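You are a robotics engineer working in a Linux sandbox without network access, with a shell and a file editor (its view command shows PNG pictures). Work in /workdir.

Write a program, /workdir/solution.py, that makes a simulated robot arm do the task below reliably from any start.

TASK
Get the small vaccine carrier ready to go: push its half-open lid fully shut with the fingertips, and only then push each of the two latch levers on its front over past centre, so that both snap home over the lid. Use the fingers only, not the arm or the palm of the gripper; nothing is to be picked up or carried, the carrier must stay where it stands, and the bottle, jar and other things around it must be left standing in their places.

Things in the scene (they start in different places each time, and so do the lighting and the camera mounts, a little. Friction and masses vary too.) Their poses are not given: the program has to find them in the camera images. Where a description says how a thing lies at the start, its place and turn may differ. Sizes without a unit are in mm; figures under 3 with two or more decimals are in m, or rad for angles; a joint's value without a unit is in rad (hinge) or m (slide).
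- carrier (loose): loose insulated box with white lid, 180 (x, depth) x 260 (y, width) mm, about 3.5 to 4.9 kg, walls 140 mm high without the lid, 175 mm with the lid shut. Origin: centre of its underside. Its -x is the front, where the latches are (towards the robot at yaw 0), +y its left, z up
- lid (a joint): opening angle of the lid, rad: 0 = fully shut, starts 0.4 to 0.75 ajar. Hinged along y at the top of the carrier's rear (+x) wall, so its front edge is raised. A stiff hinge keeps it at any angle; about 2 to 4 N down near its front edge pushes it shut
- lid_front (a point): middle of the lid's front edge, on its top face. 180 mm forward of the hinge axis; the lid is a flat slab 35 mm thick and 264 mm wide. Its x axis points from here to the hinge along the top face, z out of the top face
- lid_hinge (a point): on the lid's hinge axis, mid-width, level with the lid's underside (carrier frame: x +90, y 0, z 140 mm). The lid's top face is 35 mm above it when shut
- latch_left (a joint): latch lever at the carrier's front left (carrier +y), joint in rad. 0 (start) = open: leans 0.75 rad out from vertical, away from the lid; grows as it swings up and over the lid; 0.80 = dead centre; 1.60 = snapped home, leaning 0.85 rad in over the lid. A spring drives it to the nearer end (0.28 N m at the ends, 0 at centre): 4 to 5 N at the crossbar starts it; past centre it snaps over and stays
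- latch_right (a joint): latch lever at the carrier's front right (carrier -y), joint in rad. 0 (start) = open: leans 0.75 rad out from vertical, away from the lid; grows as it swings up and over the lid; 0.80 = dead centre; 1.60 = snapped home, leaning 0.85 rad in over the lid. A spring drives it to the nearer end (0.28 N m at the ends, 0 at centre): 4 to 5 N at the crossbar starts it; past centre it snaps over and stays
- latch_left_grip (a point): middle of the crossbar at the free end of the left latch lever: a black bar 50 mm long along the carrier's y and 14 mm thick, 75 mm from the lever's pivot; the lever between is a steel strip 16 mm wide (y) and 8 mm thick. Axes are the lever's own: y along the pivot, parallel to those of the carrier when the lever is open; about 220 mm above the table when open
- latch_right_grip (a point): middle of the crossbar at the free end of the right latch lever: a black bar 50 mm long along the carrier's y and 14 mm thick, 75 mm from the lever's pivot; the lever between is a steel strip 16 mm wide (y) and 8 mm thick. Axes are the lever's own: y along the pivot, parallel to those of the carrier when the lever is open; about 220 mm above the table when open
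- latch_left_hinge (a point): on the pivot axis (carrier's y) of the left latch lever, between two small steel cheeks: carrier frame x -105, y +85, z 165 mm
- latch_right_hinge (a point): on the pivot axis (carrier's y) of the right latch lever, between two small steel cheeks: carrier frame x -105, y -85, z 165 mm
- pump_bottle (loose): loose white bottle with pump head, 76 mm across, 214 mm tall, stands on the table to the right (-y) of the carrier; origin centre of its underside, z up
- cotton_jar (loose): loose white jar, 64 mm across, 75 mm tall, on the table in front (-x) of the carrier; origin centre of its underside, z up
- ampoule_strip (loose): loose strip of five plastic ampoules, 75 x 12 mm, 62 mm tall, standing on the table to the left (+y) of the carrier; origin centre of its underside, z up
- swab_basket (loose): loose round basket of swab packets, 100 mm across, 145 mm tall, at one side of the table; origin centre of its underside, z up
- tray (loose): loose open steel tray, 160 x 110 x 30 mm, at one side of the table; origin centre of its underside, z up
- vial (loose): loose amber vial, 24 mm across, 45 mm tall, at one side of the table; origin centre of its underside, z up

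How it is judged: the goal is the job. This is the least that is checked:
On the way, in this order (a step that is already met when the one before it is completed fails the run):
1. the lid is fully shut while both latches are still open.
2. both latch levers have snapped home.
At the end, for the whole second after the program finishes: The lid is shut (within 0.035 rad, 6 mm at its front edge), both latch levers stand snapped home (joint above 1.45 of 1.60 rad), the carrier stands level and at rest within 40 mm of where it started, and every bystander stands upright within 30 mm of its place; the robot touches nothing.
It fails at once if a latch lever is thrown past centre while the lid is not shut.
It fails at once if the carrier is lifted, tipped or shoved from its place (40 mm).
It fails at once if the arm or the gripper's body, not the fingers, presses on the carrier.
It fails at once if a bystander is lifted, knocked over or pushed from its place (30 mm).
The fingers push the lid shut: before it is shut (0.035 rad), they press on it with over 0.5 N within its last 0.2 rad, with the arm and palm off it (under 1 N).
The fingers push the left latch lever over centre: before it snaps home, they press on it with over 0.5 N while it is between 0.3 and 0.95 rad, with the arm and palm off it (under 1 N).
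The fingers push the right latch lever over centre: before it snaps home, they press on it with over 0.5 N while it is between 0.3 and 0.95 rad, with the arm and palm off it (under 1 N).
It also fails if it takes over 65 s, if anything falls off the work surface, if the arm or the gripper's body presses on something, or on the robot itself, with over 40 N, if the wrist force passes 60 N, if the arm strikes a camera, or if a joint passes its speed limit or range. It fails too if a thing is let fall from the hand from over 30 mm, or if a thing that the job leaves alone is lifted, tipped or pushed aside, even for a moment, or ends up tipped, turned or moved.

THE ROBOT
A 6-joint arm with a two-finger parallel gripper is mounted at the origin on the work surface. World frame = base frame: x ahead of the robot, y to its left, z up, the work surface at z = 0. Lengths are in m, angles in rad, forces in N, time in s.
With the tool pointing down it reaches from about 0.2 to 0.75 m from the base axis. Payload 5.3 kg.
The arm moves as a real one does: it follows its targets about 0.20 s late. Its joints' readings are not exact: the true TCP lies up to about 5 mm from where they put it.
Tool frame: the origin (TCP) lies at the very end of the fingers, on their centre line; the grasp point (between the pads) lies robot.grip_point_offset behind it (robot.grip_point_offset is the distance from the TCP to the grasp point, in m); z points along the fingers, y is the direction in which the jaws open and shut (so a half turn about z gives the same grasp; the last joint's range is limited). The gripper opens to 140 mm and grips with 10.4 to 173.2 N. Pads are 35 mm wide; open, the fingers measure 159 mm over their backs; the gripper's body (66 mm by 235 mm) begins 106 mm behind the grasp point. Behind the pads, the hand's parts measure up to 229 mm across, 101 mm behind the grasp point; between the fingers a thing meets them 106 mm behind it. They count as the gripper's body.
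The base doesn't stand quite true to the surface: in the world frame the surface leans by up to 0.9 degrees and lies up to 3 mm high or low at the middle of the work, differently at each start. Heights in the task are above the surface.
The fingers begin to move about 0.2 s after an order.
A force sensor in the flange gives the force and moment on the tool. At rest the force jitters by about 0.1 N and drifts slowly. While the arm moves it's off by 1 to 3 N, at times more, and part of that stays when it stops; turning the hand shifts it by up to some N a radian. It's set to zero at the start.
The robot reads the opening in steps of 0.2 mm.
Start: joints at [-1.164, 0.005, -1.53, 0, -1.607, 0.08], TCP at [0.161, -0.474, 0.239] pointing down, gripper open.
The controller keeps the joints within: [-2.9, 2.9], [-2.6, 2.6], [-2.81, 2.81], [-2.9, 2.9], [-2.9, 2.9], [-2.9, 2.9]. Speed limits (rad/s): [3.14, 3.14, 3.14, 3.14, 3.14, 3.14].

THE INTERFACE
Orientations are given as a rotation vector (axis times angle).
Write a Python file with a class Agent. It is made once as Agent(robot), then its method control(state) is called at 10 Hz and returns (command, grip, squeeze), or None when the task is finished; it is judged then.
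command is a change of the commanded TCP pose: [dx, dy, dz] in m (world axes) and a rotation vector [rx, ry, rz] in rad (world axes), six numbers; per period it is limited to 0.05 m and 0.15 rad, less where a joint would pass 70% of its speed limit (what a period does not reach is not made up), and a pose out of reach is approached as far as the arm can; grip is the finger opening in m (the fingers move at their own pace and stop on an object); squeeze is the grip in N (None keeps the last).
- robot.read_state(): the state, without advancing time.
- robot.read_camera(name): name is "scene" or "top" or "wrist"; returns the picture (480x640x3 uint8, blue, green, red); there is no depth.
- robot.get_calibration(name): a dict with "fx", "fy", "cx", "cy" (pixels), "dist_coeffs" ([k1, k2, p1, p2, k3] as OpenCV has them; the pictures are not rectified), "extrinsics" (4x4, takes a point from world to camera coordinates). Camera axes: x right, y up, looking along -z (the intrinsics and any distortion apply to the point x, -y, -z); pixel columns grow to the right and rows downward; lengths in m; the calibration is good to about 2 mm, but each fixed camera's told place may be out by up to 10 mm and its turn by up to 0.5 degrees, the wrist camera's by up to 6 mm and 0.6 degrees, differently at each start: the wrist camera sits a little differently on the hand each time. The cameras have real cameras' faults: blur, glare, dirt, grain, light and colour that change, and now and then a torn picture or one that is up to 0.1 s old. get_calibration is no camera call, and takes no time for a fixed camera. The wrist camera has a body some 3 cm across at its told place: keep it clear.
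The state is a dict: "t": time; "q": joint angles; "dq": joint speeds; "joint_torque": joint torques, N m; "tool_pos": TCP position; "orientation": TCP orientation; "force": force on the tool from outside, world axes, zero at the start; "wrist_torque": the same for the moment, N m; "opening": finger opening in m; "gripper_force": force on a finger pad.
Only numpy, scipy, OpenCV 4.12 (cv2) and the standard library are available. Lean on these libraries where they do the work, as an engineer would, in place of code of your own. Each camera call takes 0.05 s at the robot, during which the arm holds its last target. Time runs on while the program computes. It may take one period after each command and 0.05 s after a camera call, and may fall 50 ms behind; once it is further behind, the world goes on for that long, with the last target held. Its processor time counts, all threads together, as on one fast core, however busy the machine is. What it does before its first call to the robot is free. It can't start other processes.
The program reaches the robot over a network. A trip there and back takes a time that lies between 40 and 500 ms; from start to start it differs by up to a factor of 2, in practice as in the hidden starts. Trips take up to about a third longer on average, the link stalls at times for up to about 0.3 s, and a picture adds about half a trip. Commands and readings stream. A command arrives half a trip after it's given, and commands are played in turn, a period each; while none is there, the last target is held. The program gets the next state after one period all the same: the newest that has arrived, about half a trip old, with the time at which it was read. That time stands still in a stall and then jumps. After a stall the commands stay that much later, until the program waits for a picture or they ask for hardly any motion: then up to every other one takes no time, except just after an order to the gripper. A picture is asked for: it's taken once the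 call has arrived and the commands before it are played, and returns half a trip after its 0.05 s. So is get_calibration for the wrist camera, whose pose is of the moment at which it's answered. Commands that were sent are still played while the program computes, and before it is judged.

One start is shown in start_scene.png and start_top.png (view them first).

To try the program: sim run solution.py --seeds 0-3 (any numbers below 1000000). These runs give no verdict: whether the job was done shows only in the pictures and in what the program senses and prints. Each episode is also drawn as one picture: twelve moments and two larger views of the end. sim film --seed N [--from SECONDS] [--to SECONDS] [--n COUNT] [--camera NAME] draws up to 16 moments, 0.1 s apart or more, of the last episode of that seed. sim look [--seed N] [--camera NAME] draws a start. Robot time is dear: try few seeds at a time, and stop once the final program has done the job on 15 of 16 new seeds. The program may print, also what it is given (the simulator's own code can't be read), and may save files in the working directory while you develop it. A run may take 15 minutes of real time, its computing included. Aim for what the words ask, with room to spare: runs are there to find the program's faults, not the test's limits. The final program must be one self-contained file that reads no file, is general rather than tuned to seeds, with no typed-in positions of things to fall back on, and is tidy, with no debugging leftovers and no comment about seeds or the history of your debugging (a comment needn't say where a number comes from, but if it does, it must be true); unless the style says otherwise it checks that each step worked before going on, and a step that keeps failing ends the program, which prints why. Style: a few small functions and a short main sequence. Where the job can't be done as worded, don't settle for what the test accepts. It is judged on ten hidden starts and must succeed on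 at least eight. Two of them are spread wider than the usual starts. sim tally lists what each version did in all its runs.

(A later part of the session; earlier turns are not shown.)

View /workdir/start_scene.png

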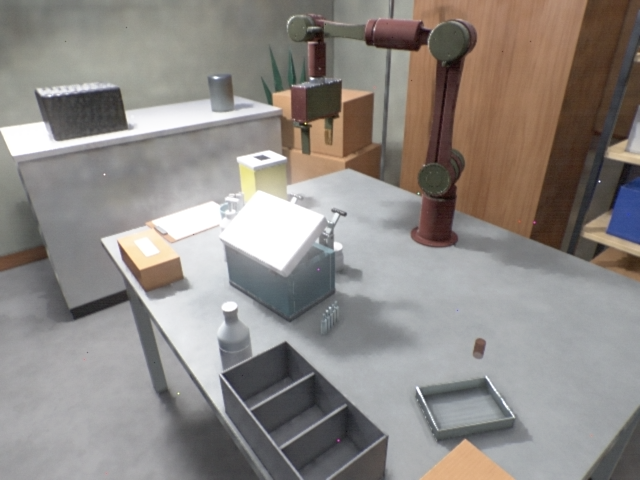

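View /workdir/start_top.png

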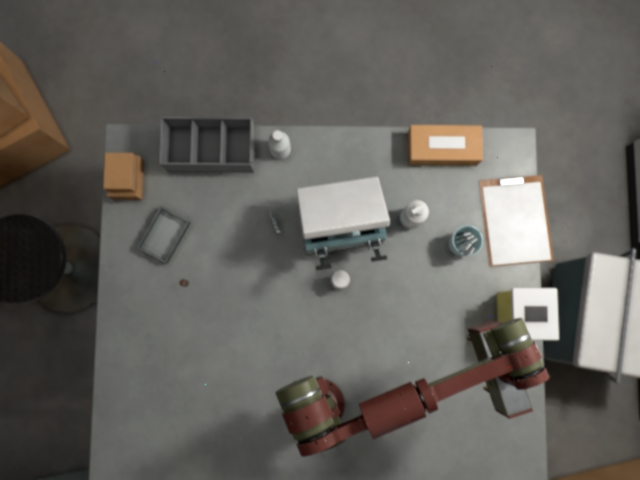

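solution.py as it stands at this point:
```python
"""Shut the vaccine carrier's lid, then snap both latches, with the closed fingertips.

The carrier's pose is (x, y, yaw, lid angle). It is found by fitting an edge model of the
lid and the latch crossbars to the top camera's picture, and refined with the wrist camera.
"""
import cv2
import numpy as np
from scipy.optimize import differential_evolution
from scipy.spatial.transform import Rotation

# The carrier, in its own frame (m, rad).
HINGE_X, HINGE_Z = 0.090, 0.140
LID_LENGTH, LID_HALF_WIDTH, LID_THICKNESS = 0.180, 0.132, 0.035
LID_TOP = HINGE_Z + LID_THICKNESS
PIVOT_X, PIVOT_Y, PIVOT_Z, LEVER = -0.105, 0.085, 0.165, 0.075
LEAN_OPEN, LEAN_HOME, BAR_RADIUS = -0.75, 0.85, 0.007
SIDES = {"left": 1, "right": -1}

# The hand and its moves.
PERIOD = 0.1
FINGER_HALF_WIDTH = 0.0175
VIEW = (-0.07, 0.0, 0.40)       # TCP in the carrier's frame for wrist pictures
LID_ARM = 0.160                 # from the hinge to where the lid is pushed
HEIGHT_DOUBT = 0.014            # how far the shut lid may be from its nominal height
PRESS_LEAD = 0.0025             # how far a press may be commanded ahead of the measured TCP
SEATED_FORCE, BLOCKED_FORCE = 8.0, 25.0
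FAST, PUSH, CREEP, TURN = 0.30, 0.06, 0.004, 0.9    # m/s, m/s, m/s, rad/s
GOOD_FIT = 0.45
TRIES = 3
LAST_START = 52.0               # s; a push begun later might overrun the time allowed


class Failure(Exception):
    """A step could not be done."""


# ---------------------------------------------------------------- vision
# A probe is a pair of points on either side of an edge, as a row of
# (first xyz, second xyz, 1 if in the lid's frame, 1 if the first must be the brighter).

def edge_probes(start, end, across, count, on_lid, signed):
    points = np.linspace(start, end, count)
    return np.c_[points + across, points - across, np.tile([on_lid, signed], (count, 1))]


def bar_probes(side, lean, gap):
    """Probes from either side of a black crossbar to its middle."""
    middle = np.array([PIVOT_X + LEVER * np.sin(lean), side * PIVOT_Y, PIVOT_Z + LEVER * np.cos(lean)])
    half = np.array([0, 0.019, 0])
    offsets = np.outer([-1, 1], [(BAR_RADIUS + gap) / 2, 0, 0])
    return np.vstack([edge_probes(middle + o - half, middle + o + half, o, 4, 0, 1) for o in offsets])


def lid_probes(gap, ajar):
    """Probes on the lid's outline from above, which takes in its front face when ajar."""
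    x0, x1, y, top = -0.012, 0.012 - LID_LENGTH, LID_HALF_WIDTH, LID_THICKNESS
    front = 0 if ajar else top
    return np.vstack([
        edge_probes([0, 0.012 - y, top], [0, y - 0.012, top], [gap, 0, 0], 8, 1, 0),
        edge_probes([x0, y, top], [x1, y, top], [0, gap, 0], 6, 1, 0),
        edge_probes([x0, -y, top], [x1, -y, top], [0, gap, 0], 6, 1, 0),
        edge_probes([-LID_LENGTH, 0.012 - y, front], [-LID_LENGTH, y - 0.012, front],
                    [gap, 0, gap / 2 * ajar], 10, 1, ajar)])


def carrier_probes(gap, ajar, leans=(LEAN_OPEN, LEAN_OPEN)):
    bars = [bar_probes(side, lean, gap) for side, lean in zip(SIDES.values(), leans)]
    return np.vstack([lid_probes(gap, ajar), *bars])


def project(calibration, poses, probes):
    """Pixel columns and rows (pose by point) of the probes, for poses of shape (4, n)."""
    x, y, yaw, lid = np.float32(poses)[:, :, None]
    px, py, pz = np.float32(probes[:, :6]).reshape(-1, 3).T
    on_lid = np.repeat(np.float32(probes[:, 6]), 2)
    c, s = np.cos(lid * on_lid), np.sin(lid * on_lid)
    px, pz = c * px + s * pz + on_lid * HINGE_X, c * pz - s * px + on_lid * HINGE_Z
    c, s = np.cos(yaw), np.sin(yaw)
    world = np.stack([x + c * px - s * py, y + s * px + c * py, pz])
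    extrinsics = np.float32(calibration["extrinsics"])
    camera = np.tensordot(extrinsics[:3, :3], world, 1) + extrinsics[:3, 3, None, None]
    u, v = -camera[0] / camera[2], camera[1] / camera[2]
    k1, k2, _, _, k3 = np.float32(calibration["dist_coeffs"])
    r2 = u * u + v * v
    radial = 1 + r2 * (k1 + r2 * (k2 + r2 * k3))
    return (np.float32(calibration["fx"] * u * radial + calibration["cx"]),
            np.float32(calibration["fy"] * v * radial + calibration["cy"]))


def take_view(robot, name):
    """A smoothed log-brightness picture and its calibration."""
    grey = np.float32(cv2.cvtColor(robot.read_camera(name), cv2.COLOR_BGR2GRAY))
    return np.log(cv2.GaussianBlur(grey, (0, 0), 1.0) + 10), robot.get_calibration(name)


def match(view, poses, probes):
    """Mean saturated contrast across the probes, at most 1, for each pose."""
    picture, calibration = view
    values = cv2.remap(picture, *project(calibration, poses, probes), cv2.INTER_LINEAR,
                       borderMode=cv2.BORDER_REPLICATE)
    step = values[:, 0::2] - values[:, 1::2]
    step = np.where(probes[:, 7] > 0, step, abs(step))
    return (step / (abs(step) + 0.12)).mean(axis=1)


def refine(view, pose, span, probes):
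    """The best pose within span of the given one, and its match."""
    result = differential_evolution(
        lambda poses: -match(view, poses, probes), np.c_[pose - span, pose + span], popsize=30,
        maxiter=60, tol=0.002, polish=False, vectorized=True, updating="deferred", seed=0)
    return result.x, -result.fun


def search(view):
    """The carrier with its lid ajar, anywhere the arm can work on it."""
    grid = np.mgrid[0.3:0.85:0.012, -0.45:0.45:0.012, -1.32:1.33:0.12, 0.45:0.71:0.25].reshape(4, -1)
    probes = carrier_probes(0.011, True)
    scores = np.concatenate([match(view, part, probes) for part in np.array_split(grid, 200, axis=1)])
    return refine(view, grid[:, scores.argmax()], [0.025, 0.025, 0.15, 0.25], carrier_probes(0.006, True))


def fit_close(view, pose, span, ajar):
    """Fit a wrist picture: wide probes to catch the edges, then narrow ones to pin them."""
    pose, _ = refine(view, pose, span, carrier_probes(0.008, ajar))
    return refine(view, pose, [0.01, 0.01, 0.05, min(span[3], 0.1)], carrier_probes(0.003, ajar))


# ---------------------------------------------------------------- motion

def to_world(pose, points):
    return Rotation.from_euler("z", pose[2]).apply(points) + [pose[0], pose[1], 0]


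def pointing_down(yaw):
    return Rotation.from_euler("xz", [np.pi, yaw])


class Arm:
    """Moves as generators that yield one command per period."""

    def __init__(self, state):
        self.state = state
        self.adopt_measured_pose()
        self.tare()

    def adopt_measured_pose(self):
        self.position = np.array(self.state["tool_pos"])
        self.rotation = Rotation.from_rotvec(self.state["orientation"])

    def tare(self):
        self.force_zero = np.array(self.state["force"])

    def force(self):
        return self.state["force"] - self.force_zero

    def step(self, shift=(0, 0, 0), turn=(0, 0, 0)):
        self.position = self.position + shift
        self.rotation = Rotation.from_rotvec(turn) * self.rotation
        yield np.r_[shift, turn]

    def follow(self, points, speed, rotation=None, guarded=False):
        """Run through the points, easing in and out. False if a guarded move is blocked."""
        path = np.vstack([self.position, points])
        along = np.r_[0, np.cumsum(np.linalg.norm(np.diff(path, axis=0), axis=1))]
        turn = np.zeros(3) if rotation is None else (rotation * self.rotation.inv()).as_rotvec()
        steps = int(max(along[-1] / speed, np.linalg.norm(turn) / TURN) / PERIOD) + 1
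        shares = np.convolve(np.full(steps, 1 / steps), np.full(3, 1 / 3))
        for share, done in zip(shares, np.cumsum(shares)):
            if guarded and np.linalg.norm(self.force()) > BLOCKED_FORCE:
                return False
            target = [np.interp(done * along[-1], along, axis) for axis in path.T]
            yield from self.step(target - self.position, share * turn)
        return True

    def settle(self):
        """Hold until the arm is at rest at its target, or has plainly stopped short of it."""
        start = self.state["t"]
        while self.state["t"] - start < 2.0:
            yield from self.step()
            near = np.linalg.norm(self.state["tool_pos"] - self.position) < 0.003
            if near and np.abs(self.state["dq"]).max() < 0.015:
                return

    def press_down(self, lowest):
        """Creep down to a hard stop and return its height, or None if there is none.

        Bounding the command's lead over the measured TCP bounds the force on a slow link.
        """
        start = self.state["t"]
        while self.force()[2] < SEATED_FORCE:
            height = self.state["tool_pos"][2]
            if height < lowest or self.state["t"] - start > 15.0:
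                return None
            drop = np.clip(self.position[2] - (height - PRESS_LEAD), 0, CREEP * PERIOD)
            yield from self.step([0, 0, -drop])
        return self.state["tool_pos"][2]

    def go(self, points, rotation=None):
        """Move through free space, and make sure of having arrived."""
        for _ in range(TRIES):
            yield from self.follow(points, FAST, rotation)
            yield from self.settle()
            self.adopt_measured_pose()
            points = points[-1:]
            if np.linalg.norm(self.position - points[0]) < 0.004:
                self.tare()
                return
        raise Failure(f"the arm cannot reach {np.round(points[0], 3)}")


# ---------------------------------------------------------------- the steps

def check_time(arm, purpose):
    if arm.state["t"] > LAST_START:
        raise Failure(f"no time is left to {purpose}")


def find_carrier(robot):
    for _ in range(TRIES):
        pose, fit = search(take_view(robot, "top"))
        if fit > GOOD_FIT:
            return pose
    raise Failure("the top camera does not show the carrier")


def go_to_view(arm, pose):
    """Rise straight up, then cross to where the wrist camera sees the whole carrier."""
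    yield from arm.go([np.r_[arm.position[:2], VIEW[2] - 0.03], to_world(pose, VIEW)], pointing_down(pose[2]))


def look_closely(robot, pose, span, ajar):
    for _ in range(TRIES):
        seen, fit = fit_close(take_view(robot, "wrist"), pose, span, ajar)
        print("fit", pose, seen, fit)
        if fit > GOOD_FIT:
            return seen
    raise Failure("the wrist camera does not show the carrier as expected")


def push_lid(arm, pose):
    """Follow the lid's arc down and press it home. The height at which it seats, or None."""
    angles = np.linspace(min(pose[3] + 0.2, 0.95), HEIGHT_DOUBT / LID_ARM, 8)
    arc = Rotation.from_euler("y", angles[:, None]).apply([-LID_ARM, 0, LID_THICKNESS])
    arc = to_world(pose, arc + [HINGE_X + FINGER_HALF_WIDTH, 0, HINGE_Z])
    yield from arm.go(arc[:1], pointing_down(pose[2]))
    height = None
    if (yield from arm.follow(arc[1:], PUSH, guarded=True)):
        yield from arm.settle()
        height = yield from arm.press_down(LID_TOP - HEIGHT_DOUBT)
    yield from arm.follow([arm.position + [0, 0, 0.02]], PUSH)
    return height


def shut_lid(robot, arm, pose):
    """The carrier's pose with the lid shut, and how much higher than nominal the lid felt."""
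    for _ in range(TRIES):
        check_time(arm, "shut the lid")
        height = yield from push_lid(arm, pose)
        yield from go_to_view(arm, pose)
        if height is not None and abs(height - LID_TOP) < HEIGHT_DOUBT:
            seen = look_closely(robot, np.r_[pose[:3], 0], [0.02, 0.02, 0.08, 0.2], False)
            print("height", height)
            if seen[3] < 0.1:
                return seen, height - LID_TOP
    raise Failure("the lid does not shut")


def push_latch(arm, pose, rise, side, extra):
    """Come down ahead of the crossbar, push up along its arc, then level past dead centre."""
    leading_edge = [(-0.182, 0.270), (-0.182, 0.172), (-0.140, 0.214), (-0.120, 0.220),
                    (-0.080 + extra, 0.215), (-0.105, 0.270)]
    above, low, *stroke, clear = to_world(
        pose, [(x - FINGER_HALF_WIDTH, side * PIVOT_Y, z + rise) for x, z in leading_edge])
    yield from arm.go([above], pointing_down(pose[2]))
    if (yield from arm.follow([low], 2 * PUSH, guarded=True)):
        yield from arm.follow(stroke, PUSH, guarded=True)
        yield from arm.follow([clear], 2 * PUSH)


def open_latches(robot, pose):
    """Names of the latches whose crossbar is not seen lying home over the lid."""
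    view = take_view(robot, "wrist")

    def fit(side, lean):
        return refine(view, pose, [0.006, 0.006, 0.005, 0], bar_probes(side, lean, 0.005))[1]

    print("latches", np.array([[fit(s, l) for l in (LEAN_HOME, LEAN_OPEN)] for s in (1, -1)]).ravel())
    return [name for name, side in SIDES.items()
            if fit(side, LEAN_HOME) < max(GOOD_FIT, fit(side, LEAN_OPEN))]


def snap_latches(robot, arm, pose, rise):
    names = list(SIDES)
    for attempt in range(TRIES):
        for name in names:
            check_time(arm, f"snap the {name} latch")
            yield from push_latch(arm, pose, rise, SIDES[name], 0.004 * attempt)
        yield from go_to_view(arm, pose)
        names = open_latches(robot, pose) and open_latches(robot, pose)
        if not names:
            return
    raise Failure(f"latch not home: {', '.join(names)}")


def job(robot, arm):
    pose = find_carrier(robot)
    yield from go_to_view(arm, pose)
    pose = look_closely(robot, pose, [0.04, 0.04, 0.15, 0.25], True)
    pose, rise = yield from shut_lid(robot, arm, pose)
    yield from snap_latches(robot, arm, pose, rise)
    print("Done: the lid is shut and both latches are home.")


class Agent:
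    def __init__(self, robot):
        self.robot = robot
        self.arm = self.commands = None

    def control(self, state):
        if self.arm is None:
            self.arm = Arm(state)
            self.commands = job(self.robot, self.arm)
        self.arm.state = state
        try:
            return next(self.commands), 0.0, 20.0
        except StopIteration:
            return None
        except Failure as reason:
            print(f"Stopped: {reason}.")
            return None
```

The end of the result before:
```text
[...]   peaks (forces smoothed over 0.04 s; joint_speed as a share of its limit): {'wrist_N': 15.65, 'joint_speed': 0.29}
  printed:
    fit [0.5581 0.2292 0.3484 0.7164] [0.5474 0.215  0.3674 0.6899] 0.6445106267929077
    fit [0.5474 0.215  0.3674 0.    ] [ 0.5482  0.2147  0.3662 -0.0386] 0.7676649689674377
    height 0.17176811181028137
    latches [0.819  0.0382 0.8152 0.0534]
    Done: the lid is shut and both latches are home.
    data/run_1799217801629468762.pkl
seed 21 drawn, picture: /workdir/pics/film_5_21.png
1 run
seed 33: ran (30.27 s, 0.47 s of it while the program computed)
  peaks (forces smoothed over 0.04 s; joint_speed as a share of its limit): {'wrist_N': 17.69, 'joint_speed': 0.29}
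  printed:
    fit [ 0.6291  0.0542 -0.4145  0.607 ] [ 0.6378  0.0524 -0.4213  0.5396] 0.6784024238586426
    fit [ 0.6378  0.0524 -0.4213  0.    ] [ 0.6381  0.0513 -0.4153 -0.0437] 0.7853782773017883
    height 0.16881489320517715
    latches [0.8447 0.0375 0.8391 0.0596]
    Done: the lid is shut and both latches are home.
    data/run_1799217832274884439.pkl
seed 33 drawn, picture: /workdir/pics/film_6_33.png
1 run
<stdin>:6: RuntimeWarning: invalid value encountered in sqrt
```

```bash
cd /workdir; cat > dev/overlay.py <<'E'
import sys,glob,pickle,numpy as np,cv2
sys.path.insert(0,'.');import solution as S
np.set_printoptions(precision=4,suppress=True,linewidth=200)
def view(p): return np.log(cv2.GaussianBlur(np.float32(cv2.cvtColor(p[1],cv2.COLOR_BGR2GRAY)),(0,0),1.)+10),p[2]
def draw(p,pose,pr):
    im=p[1].copy();u,v=S.project(p[2],np.array(pose)[:,None],pr)
    for i in range(0,u.shape[1],2): cv2.line(im,(round(u[0,i]),round(v[0,i])),(round(u[0,i+1]),round(v[0,i+1])),(0,0,255),1)
    return im[:340,130:510]
rows=[]
for f in sorted(glob.glob('data/run_*.pkl'))[-int(sys.argv[1]):]:
    pics,L=pickle.load(open(f,'rb'));W=[p for p in pics if p[0]=='wrist']
    p0,_=S.search(view(pics[0]));p1,_=S.fit_close(view(W[0]),p0,[.04,.04,.15,.25],True)
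    p2,_=S.fit_close(view(W[1]),np.r_[p1[:3],0],[.02,.02,.08,.2],False)
    rows.append(np.vstack([draw(W[0],p1,S.carrier_probes(.003,True)),draw(W[1],p2,S.carrier_probes(.003,False)),draw(W[-1],p2,S.carrier_probes(.003,False,(.85,.85)))]))
if len(rows)>5:
    n=(len(rows)+1)//2;rows+=[rows[0]*0];out=np.vstack([np.hstack(rows[:n]),np.hstack(rows[n:2*n])])
else: out=np.hstack(rows)
cv2.imwrite('a.png',out)
E
python3 dev/overlay.py 4
python3 - <<'E'
import glob,pickle,numpy as np
L=np.vstack([pickle.load(open(f,'rb'))[1] for f in glob.glob('/workdir/data/run_*.pkl')])
q2,q3=L[:,11],L[:,12]; r=np.hypot(L[:,1],L[:,2]); z=L[:,3]
for sg in(1,-1):
  A=np.r_[np.c_[sg*np.sin(q2),sg*np.sin(q2-sg*sg*q3),0*z],np.c_[np.cos(q2),np.cos(q2-q3),1+0*z]]
  s,res,*_=np.linalg.lstsq(A,np.r_[r,z],rcond=None);print(s,np.sqrt(res/len(A)))
  for h in(.4,.37,.3): print(h,np.sqrt(abs((s[0]+s[1])**2-(h-s[2])**2)))
E
```

View /workdir/a.png

```bash
cd /workdir; sim film --seed 33 --from 17 --to 21.5 --n 16 --camera wrist
```

```text
[ 0.39362354  0.49874221 -0.17315079] [0.00118782]
0.4 0.6839698913109136
0.37 0.7080281489080796
0.3 0.7566009320029015
[-0.42799417 -0.47274894  0.71468707] [0.10870885]
0.4 0.843984708995697
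0.37 0.8321832520355635
0.3 0.7996078886043675
```

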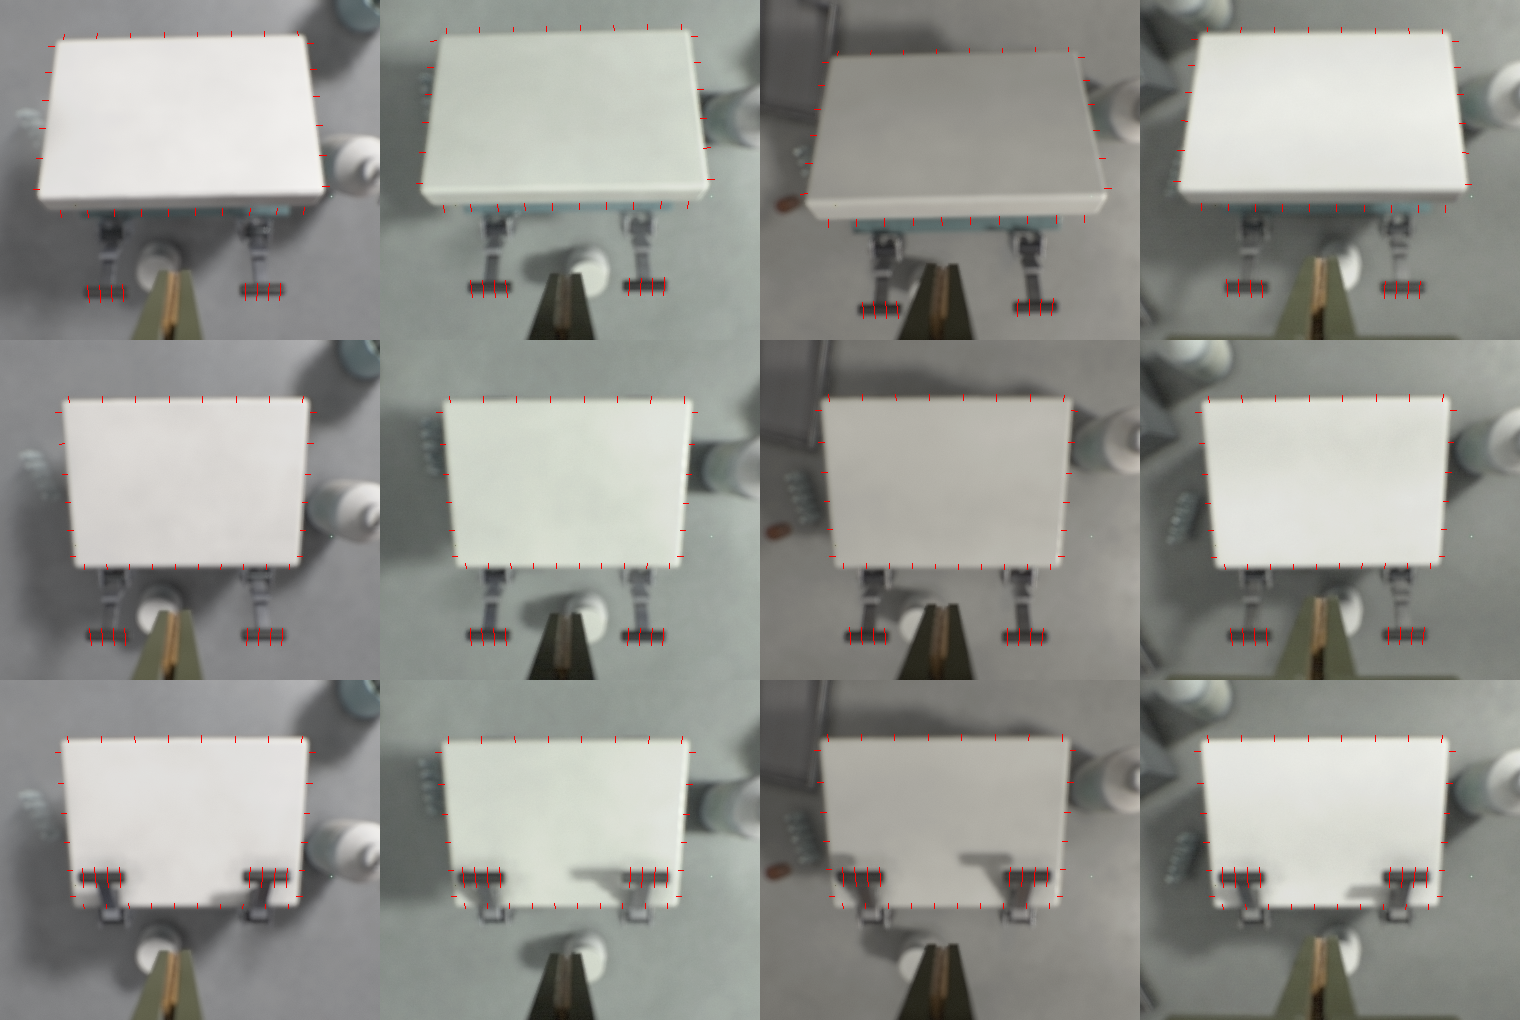

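```text
picture: /workdir/pics/part_0_33.png
```

View /workdir/pics/part_0_33.png

```bash
cd /workdir; cat > dev/forces.py <<'E'
import sys,glob,pickle,numpy as np
np.set_printoptions(precision=1,suppress=True,linewidth=220)
for f in sorted(glob.glob('data/run_*.pkl'))[-int(sys.argv[1]):]:
    _,L=pickle.load(open(f,'rb'))
    z=L[:,3]; low=np.flatnonzero(np.diff((z<0.245).astype(int))==1)+1
    for i in low[-3:]:
        j=i+np.argmax(z[i:]>0.245); F=L[i:j,7:10]-L[i-8,7:10]
        if j-i<45 or len(sys.argv)>2: print(np.linalg.norm(F[:,:2],axis=1).round().astype(int))
        print('  t %.1f  maxH %.1f  z %.1f %.1f'%(L[i,0],np.linalg.norm(F[:,:2],axis=1).max(),F[:,2].min(),F[:,2].max()))
    print()
E
python3 dev/forces.py 4
```

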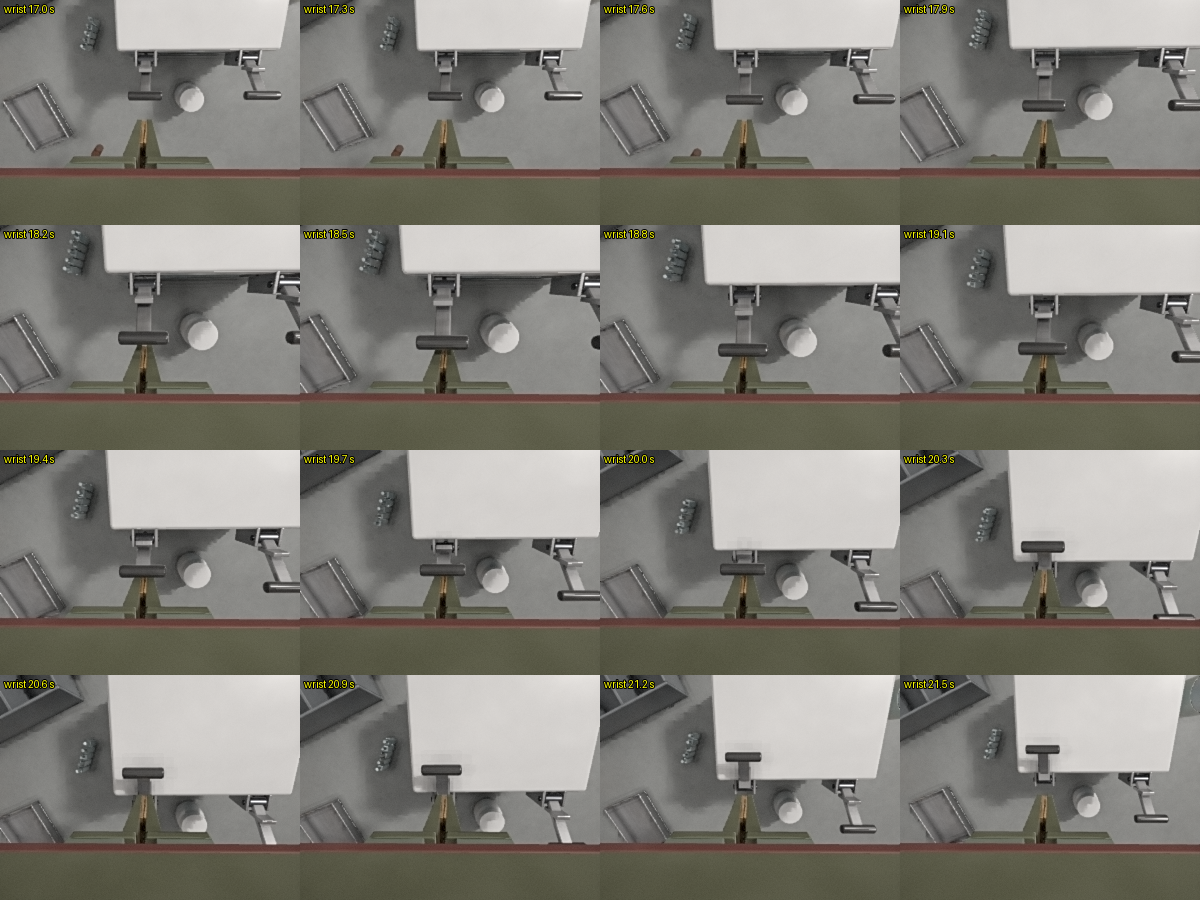

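```text
  t 6.4  maxH 6.9  z -2.8 15.1
[0 0 1 0 2 1 1 1 0 2 1 1 1 1 0 4 4 4 4 4 5 5 4 3 3 2 1 1 0 0 1 1 1 1 1 1]
  t 16.6  maxH 4.8  z -3.0 2.4
[0 1 1 1 1 1 1 1 1 2 2 1 1 1 4 4 4 3 3 3 4 4 3 2 1 1 1 1 1 1 1 1 2 1 2 0]
  t 22.4  maxH 4.1  z -3.0 2.4

  t 6.0  maxH 5.2  z -3.7 11.5
[0 1 1 1 0 0 0 1 0 2 1 1 1 1 0 5 4 4 4 3 6 5 4 3 2 2 2 0 0 0 1 1 1 1 0 0]
  t 17.0  maxH 5.7  z -4.0 2.4
[1 0 1 1 1 0 1 1 1 1 1 0 0 1 0 3 3 3 4 3 5 4 3 2 1 1 0 2 0 0 1 0 1 0 0 1]
  t 22.7  maxH 4.6  z -3.3 2.7

  t 7.2  maxH 5.5  z -3.0 15.3
[0 1 0 0 0 1 1 1 0 1 1 1 1 3 4 3 2 3 2 3 2 2 2 0 1 1 2 1 1 0 0 0 1 1 1 1]
  t 17.4  maxH 3.5  z -4.0 0.7
[0 1 1 0 1 0 0 0 0 1 0 1 1 3 3 3 3 3 3 3 2 2 2 2 1 0 0 0 1 1 0 1 1 0 0 1]
  t 23.0  maxH 3.5  z -2.9 1.4

  t 6.6  maxH 6.3  z -3.5 16.4
[0 1 0 0 1 1 0 0 1 2 1 1 5 5 4 3 3 3 3 3 3 2 2 1 1 0 1 1 0 0 0 0 1 1 1 0]
  t 17.6  maxH 5.1  z -2.7 1.1
[1 1 1 1 1 0 1 0 1 1 1 1 4 4 3 3 3 3 3 3 3 2 2 2 1 1 1 1 0 0 1 0 1 1 1 1]
  t 23.3  maxH 4.4  z -3.6 0.7
```

```bash
cd /workdir; python3 - <<'E'
import re
s=open('/workdir/solution.py').read()
def rep(a,b):
    global s
    assert s.count(a)==1,a
    s=s.replace(a,b)
s=re.sub(r'(?m)^ *print\("(fit|height|latches)".*\n','',s)
rep("HEIGHT_DOUBT = 0.014            # how far the shut lid may be from its nominal height",
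    "HIGHEST_SEAT = LID_TOP + 0.014  # the TCP heights between which the lid may come to its stop\nLOWEST_SEAT = LID_TOP - 0.020")
rep("HEIGHT_DOUBT / LID_ARM","(HIGHEST_SEAT - LID_TOP) / LID_ARM")
rep("press_down(LID_TOP - HEIGHT_DOUBT)","press_down(LOWEST_SEAT)")
rep("abs(height - LID_TOP) < HEIGHT_DOUBT","height < HIGHEST_SEAT")
rep("look_closely(robot, pose, [0.04, 0.04, 0.15, 0.25], True)","look_closely(robot, np.r_[pose[:3], LID_AJAR], [0.04, 0.04, 0.15, 0.3], True)")
rep("LID_TOP = HINGE_Z + LID_THICKNESS\n","LID_TOP = HINGE_Z + LID_THICKNESS\nLID_AJAR = 0.575                # middle of the range of angles at which the lid starts\n")
rep('''def carrier_probes(gap, ajar, leans=(LEAN_OPEN, LEAN_OPEN)):
    bars = [bar_probes(side, lean, gap) for side, lean in zip(SIDES.values(), leans)]
''','''def carrier_probes(gap, ajar):
    """Probes on the lid and on both open latches."""
    bars = [bar_probes(side, LEAN_OPEN, gap) for side in SIDES.values()]
''')
rep('''        names = open_latches(robot, pose) and open_latches(robot, pose)
''','''        names = open_latches(robot, pose)
        if names:  # a faulty picture can hide a crossbar, so look once more before pushing again
            names = open_latches(robot, pose)
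''')
open('/workdir/solution.py','w').write(s)
E
sed -n '125,400p' solution.py; sim run solution.py --seeds 5000-5007
```

```text
def fit_close(view, pose, span, ajar):
    """Fit a wrist picture: wide probes to catch the edges, then narrow ones to pin them."""
    pose, _ = refine(view, pose, span, carrier_probes(0.008, ajar))
    return refine(view, pose, [0.01, 0.01, 0.05, min(span[3], 0.1)], carrier_probes(0.003, ajar))


# ---------------------------------------------------------------- motion

def to_world(pose, points):
    return Rotation.from_euler("z", pose[2]).apply(points) + [pose[0], pose[1], 0]


def pointing_down(yaw):
    return Rotation.from_euler("xz", [np.pi, yaw])


class Arm:
    """Moves as generators that yield one command per period."""

    def __init__(self, state):
        self.state = state
        self.adopt_measured_pose()
        self.tare()

    def adopt_measured_pose(self):
        self.position = np.array(self.state["tool_pos"])
        self.rotation = Rotation.from_rotvec(self.state["orientation"])

    def tare(self):
        self.force_zero = np.array(self.state["force"])

    def force(self):
        return self.state["force"] - self.force_zero

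    def step(self, shift=(0, 0, 0), turn=(0, 0, 0)):
        self.position = self.position + shift
        self.rotation = Rotation.from_rotvec(turn) * self.rotation
        yield np.r_[shift, turn]

    def follow(self, points, speed, rotation=None, guarded=False):
        """Run through the points, easing in and out. False if a guarded move is blocked."""
        path = np.vstack([self.position, points])
        along = np.r_[0, np.cumsum(np.linalg.norm(np.diff(path, axis=0), axis=1))]
        turn = np.zeros(3) if rotation is None else (rotation * self.rotation.inv()).as_rotvec()
        steps = int(max(along[-1] / speed, np.linalg.norm(turn) / TURN) / PERIOD) + 1
        shares = np.convolve(np.full(steps, 1 / steps), np.full(3, 1 / 3))
        for share, done in zip(shares, np.cumsum(shares)):
            if guarded and np.linalg.norm(self.force()) > BLOCKED_FORCE:
                return False
            target = [np.interp(done * along[-1], along, axis) for axis in path.T]
            yield from self.step(target - self.position, share * turn)
        return True

    def settle(self):
        """Hold until the arm is at rest at its target, or has plainly stopped short of it."""
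        start = self.state["t"]
        while self.state["t"] - start < 2.0:
            yield from self.step()
            near = np.linalg.norm(self.state["tool_pos"] - self.position) < 0.003
            if near and np.abs(self.state["dq"]).max() < 0.015:
                return

    def press_down(self, lowest):
        """Creep down to a hard stop and return its height, or None if there is none.

        Bounding the command's lead over the measured TCP bounds the force on a slow link.
        """
        start = self.state["t"]
        while self.force()[2] < SEATED_FORCE:
            height = self.state["tool_pos"][2]
            if height < lowest or self.state["t"] - start > 15.0:
                return None
            drop = np.clip(self.position[2] - (height - PRESS_LEAD), 0, CREEP * PERIOD)
            yield from self.step([0, 0, -drop])
        return self.state["tool_pos"][2]

    def go(self, points, rotation=None):
        """Move through free space, and make sure of having arrived."""
        for _ in range(TRIES):
            yield from self.follow(points, FAST, rotation)
            yield from self.settle()
            self.adopt_measured_pose()
            points = points[-1:]
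            if np.linalg.norm(self.position - points[0]) < 0.004:
                self.tare()
                return
        raise Failure(f"the arm cannot reach {np.round(points[0], 3)}")


# ---------------------------------------------------------------- the steps

def check_time(arm, purpose):
    if arm.state["t"] > LAST_START:
        raise Failure(f"no time is left to {purpose}")


def find_carrier(robot):
    for _ in range(TRIES):
        pose, fit = search(take_view(robot, "top"))
        if fit > GOOD_FIT:
            return pose
    raise Failure("the top camera does not show the carrier")


def go_to_view(arm, pose):
    """Rise straight up, then cross to where the wrist camera sees the whole carrier."""
    yield from arm.go([np.r_[arm.position[:2], VIEW[2] - 0.03], to_world(pose, VIEW)], pointing_down(pose[2]))


def look_closely(robot, pose, span, ajar):
    for _ in range(TRIES):
        seen, fit = fit_close(take_view(robot, "wrist"), pose, span, ajar)
        if fit > GOOD_FIT:
            return seen
    raise Failure("the wrist camera does not show the carrier as expected")


def push_lid(arm, pose):
    """Follow the lid's arc down and press it home. The height at which it seats, or None."""
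    angles = np.linspace(min(pose[3] + 0.2, 0.95), (HIGHEST_SEAT - LID_TOP) / LID_ARM, 8)
    arc = Rotation.from_euler("y", angles[:, None]).apply([-LID_ARM, 0, LID_THICKNESS])
    arc = to_world(pose, arc + [HINGE_X + FINGER_HALF_WIDTH, 0, HINGE_Z])
    yield from arm.go(arc[:1], pointing_down(pose[2]))
    height = None
    if (yield from arm.follow(arc[1:], PUSH, guarded=True)):
        yield from arm.settle()
        height = yield from arm.press_down(LOWEST_SEAT)
    yield from arm.follow([arm.position + [0, 0, 0.02]], PUSH)
    return height


def shut_lid(robot, arm, pose):
    """The carrier's pose with the lid shut, and how much higher than nominal the lid felt."""
    for _ in range(TRIES):
        check_time(arm, "shut the lid")
        height = yield from push_lid(arm, pose)
        yield from go_to_view(arm, pose)
        if height is not None and height < HIGHEST_SEAT:
            seen = look_closely(robot, np.r_[pose[:3], 0], [0.02, 0.02, 0.08, 0.2], False)
            if seen[3] < 0.1:
                return seen, height - LID_TOP
    raise Failure("the lid does not shut")


def push_latch(arm, pose, rise, side, extra):
    """Come down ahead of the crossbar, push up along its arc, then level past dead centre."""
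    leading_edge = [(-0.182, 0.270), (-0.182, 0.172), (-0.140, 0.214), (-0.120, 0.220),
                    (-0.080 + extra, 0.215), (-0.105, 0.270)]
    above, low, *stroke, clear = to_world(
        pose, [(x - FINGER_HALF_WIDTH, side * PIVOT_Y, z + rise) for x, z in leading_edge])
    yield from arm.go([above], pointing_down(pose[2]))
    if (yield from arm.follow([low], 2 * PUSH, guarded=True)):
        yield from arm.follow(stroke, PUSH, guarded=True)
        yield from arm.follow([clear], 2 * PUSH)


def open_latches(robot, pose):
    """Names of the latches whose crossbar is not seen lying home over the lid."""
    view = take_view(robot, "wrist")

    def fit(side, lean):
        return refine(view, pose, [0.006, 0.006, 0.005, 0], bar_probes(side, lean, 0.005))[1]

    return [name for name, side in SIDES.items()
            if fit(side, LEAN_HOME) < max(GOOD_FIT, fit(side, LEAN_OPEN))]


def snap_latches(robot, arm, pose, rise):
    names = list(SIDES)
    for attempt in range(TRIES):
        for name in names:
            check_time(arm, f"snap the {name} latch")
            yield from push_latch(arm, pose, rise, SIDES[name], 0.004 * attempt)
        yield from go_to_view(arm, pose)
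        names = open_latches(robot, pose)
        if names:  # a faulty picture can hide a crossbar, so look once more before pushing again
            names = open_latches(robot, pose)
        if not names:
            return
    raise Failure(f"latch not home: {', '.join(names)}")


def job(robot, arm):
    pose = find_carrier(robot)
    yield from go_to_view(arm, pose)
    pose = look_closely(robot, np.r_[pose[:3], LID_AJAR], [0.04, 0.04, 0.15, 0.3], True)
    pose, rise = yield from shut_lid(robot, arm, pose)
    yield from snap_latches(robot, arm, pose, rise)
    print("Done: the lid is shut and both latches are home.")


class Agent:
    def __init__(self, robot):
        self.robot = robot
        self.arm = self.commands = None

    def control(self, state):
        if self.arm is None:
            self.arm = Arm(state)
            self.commands = job(self.robot, self.arm)
        self.arm.state = state
        try:
            return next(self.commands), 0.0, 20.0
        except StopIteration:
            return None
        except Failure as reason:
            print(f"Stopped: {reason}.")
            return None
seed 5000: ran (29.14 s, 0.57 s of it while the program computed)
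  peaks (forces smoothed over 0.04 s; joint_speed as a share of its limit): {'wrist_N': 16.03, 'joint_speed': 0.31}
  printed:
    Done: the lid is shut and both latches are home.
seed 5001: ran (30.63 s, 0.62 s of it while the program computed)
  peaks (forces smoothed over 0.04 s; joint_speed as a share of its limit): {'wrist_N': 16.52, 'joint_speed': 0.33}
  printed:
    Done: the lid is shut and both latches are home.
seed 5002: ran (29.77 s, 0.63 s of it while the program computed)
  peaks (forces smoothed over 0.04 s; joint_speed as a share of its limit): {'wrist_N': 18.16, 'joint_speed': 0.33}
  printed:
    Done: the lid is shut and both latches are home.
seed 5003: ran (29.22 s, 0.48 s of it while the program computed)
  peaks (forces smoothed over 0.04 s; joint_speed as a share of its limit): {'wrist_N': 17.69, 'joint_speed': 0.33}
  printed:
    Done: the lid is shut and both latches are home.
seed 5004: ran (29.75 s, 0.57 s of it while the program computed)
  peaks (forces smoothed over 0.04 s; joint_speed as a share of its limit): {'wrist_N': 14.7, 'joint_speed': 0.28}
  printed:
    Done: the lid is shut and both latches are home.
seed 5005: ran (29.13 s, 0.55 s of it while the program computed)
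  peaks (forces smoothed over 0.04 s; joint_speed as a share of its limit): {'wrist_N': 20.28, 'joint_speed': 0.31}
  printed:
    Done: the lid is shut and both latches are home.
seed 5006: ran (29.8 s, 0.53 s of it while the program computed)
  peaks (forces smoothed over 0.04 s; joint_speed as a share of its limit): {'wrist_N': 15.43, 'joint_speed': 0.33}
  printed:
    Done: the lid is shut and both latches are home.
seed 5007: ran (29.17 s, 0.53 s of it while the program computed)
  peaks (forces smoothed over 0.04 s; joint_speed as a share of its limit): {'wrist_N': 18.51, 'joint_speed': 0.33}
  printed:
    Done: the lid is shut and both latches are home.
seed 5000 drawn, picture: /workdir/pics/film_14_5000.png
seed 5001 drawn, picture: /workdir/pics/film_14_5001.png
seed 5002 drawn, picture: /workdir/pics/film_14_5002.png
seed 5003 drawn, picture: /workdir/pics/film_14_5003.png
seed 5004 drawn, picture: /workdir/pics/film_14_5004.png
seed 5005 drawn, picture: /workdir/pics/film_14_5005.png
seed 5006 drawn, picture: /workdir/pics/film_14_5006.png
seed 5007 drawn, picture: /workdir/pics/film_14_5007.png
8 run
```

```bash
cd /workdir; cat > dev/ends.py <<'E'
import sys,glob,cv2,numpy as np
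T=[]
for s in range(int(sys.argv[1]),int(sys.argv[1])+8):
    im=cv2.imread(glob.glob(f'pics/film_*_{s}.png')[-1])
    a,b=im[0:225,0:300],im[450:675,900:1200]
    z=lambda i:cv2.resize(i[60:210,40:260],(250,170),interpolation=cv2.INTER_CUBIC)
    w=cv2.resize(im[675:1025,0:600],(500,292)); cv2.putText(w,str(s),(5,280),0,.8,(0,255,255),2)
    T.append(np.vstack([np.hstack([z(a),z(b)]),w]))
cv2.imwrite('a.png',np.vstack([np.hstack(T[:4]),np.hstack(T[4:])]))
E
python3 dev/ends.py 5000
```

View /workdir/a.png

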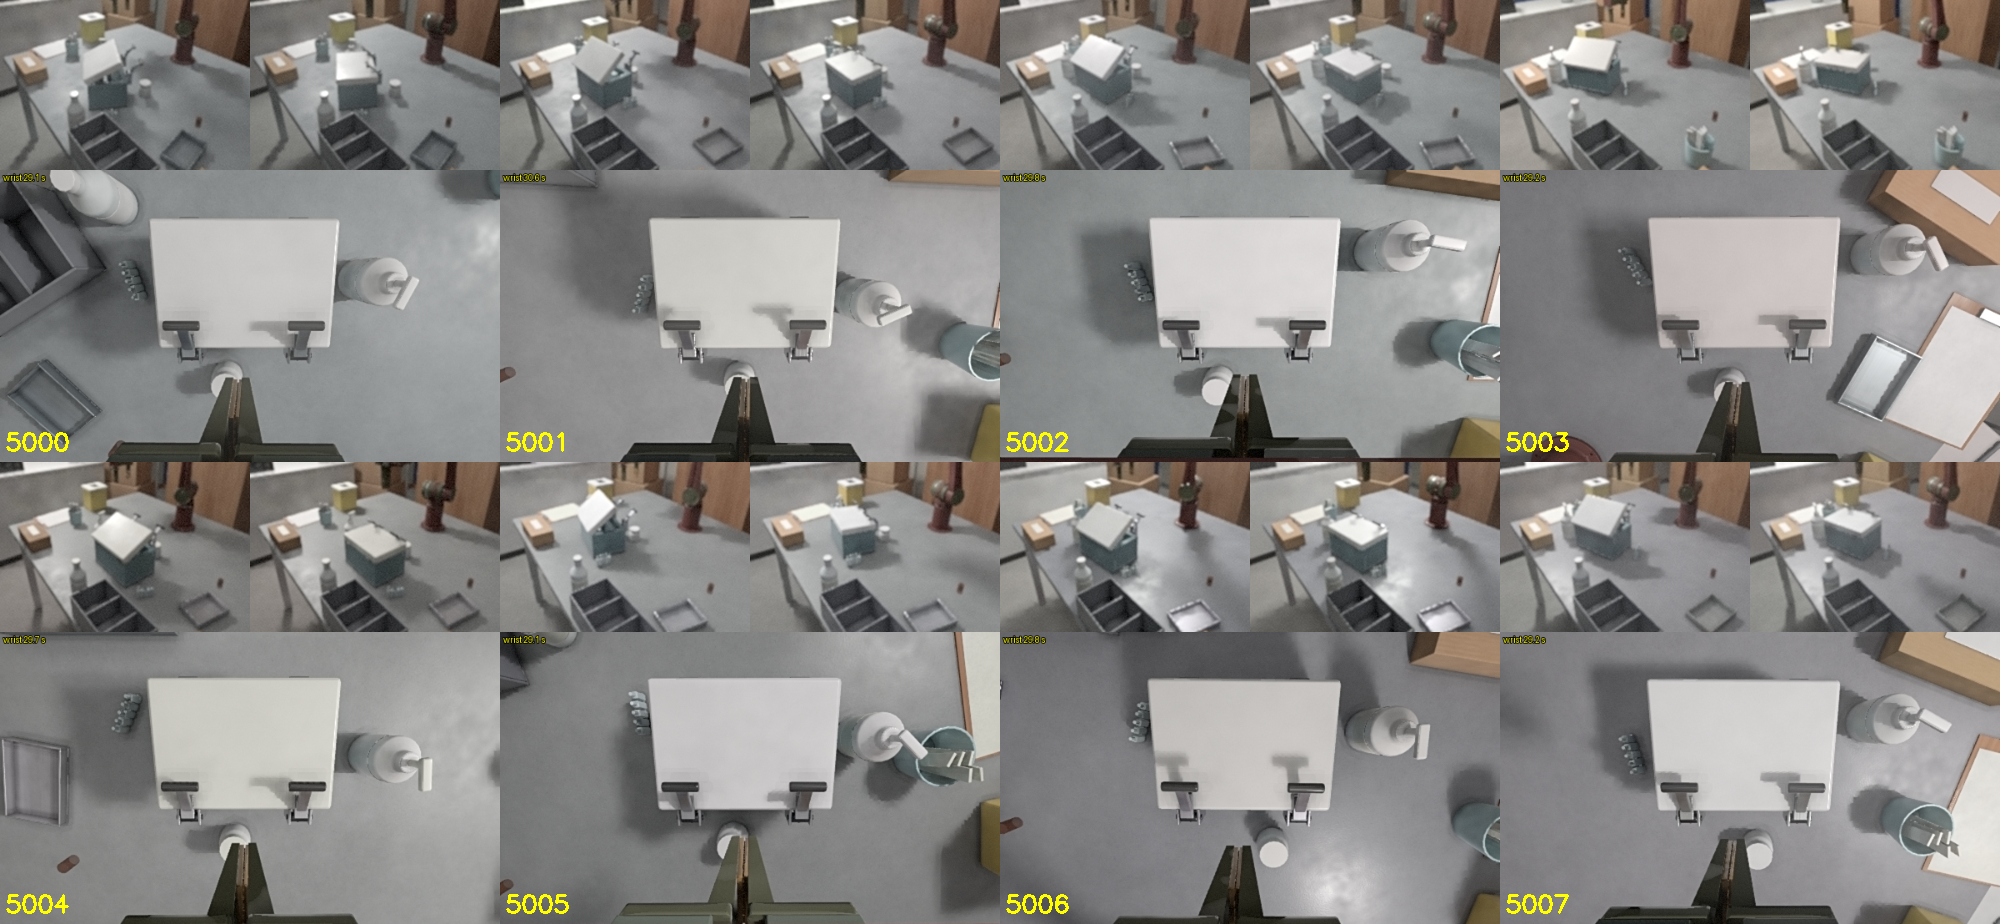

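```bash
cd /workdir; sim run solution.py --seeds 5008-5015 | grep -v drawn; python3 dev/ends.py 5008; sim tally; sim film --seed 5012 --from 5 --to 16 --n 12 --camera scene
```

View /workdir/a.png

```text
seed 5008: ran (30.05 s, 0.52 s of it while the program computed)
  peaks (forces smoothed over 0.04 s; joint_speed as a share of its limit): {'wrist_N': 14.41, 'joint_speed': 0.28}
  printed:
    Done: the lid is shut and both latches are home.
seed 5009: ran (30.06 s, 0.6 s of it while the program computed)
  peaks (forces smoothed over 0.04 s; joint_speed as a share of its limit): {'wrist_N': 16.54, 'joint_speed': 0.34}
  printed:
    Done: the lid is shut and both latches are home.
seed 5010: ran (29.21 s, 0.58 s of it while the program computed)
  peaks (forces smoothed over 0.04 s; joint_speed as a share of its limit): {'wrist_N': 16.94, 'joint_speed': 0.28}
  printed:
    Done: the lid is shut and both latches are home.
seed 5011: ran (29.73 s, 0.58 s of it while the program computed)
  peaks (forces smoothed over 0.04 s; joint_speed as a share of its limit): {'wrist_N': 16.75, 'joint_speed': 0.32}
  printed:
    Done: the lid is shut and both latches are home.
seed 5012: ran (30.27 s, 0.4 s of it while the program computed)
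  peaks (forces smoothed over 0.04 s; joint_speed as a share of its limit): {'wrist_N': 16.59, 'joint_speed': 0.3}
  printed:
    Done: the lid is shut and both latches are home.
seed 5013: ran (28.5 s, 0.53 s of it while the program computed)
  peaks (forces smoothed over 0.04 s; joint_speed as a share of its limit): {'wrist_N': 21.31, 'joint_speed': 0.27}
  printed:
    Done: the lid is shut and both latches are home.
seed 5014: ran (30.59 s, 0.59 s of it while the program computed)
  peaks (forces smoothed over 0.04 s; joint_speed as a share of its limit): {'wrist_N': 14.89, 'joint_speed': 0.28}
  printed:
    Done: the lid is shut and both latches are home.
seed 5015: ran (29.26 s, 0.57 s of it while the program computed)
  peaks (forces smoothed over 0.04 s; joint_speed as a share of its limit): {'wrist_N': 14.24, 'joint_speed': 0.3}
  printed:
    Done: the lid is shut and both latches are home.
8 run
version 1, dev/probe.py: 1 runs, on seeds 1; peak wrist force 0 N, highest fall 0 mm, largest shift of a thing to be left alone 0 mm
version 2, dev/logged.py: 1 runs, on seeds 1; peak wrist force 15 N, highest fall 0 mm, largest shift of a thing to be left alone 0 mm
version 3, dev/logged.py: 4 runs, on seeds 10-11,21,33; peak wrist force 18 N, highest fall 0 mm, largest shift of a thing to be left alone 0 mm
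version 4, solution.py as it stands: 16 runs, on seeds 5000-5015; peak wrist force 21 N, highest fall 0 mm, largest shift of a thing to be left alone 0 mm
picture: /workdir/pics/part_1_5012.png
```

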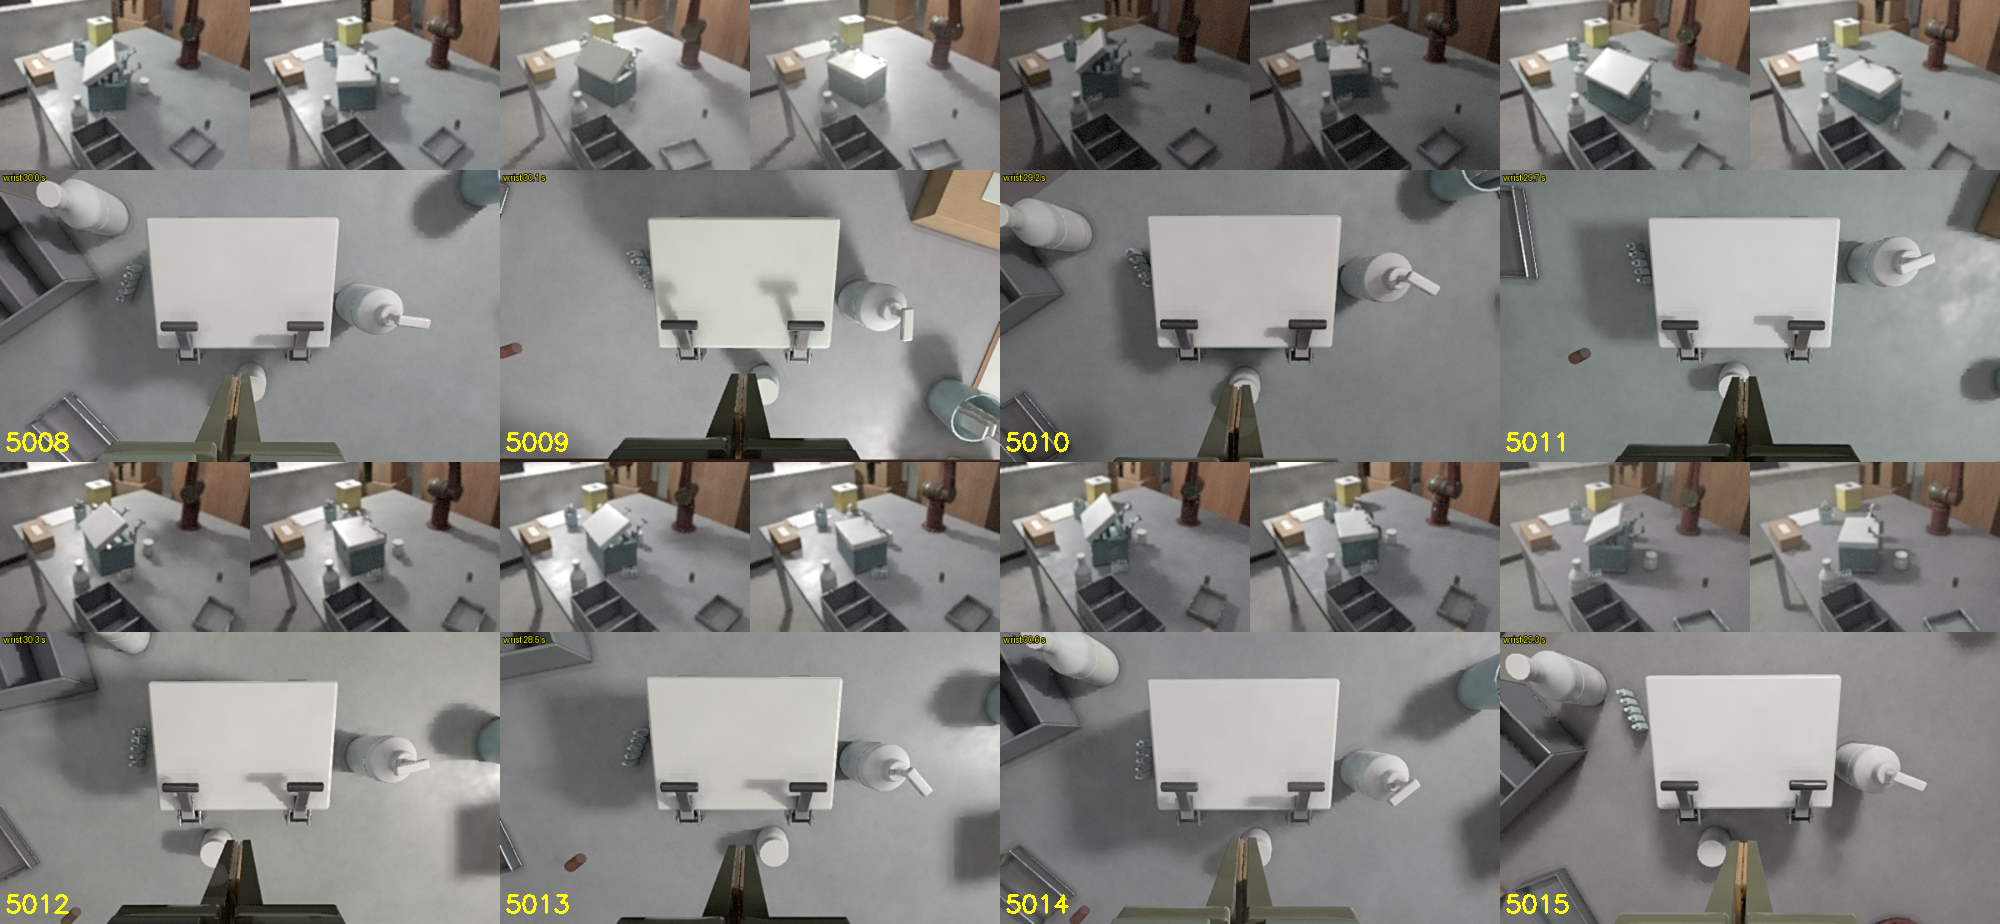

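View /workdir/pics/part_1_5012.png

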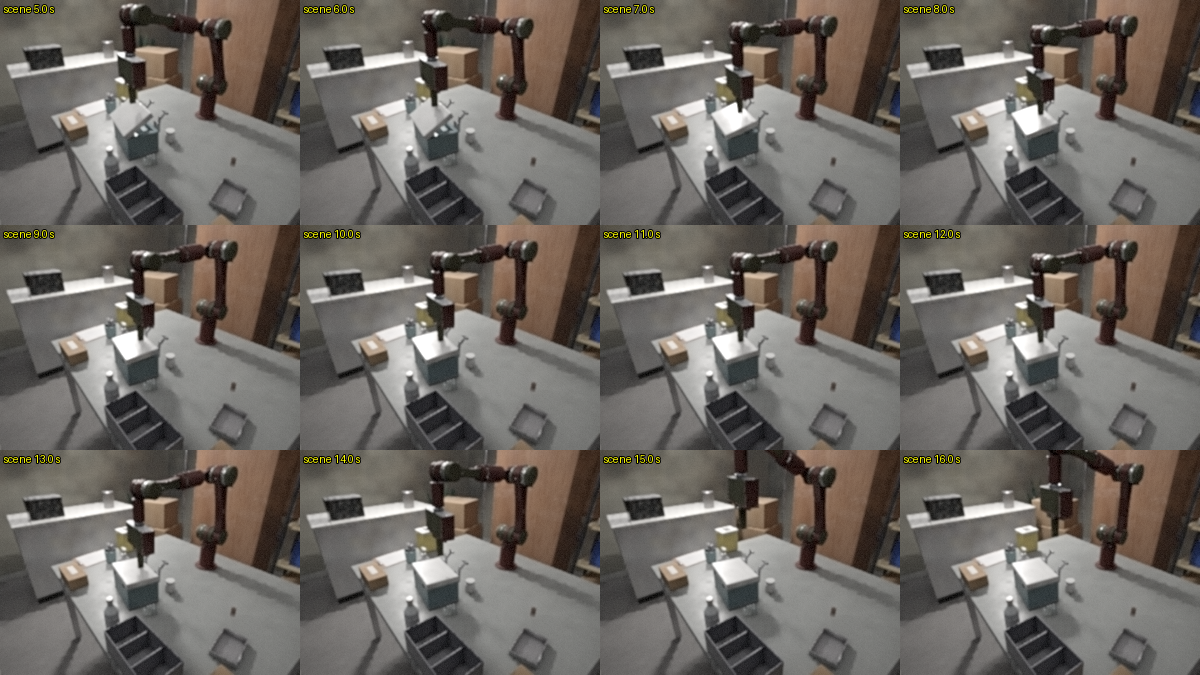

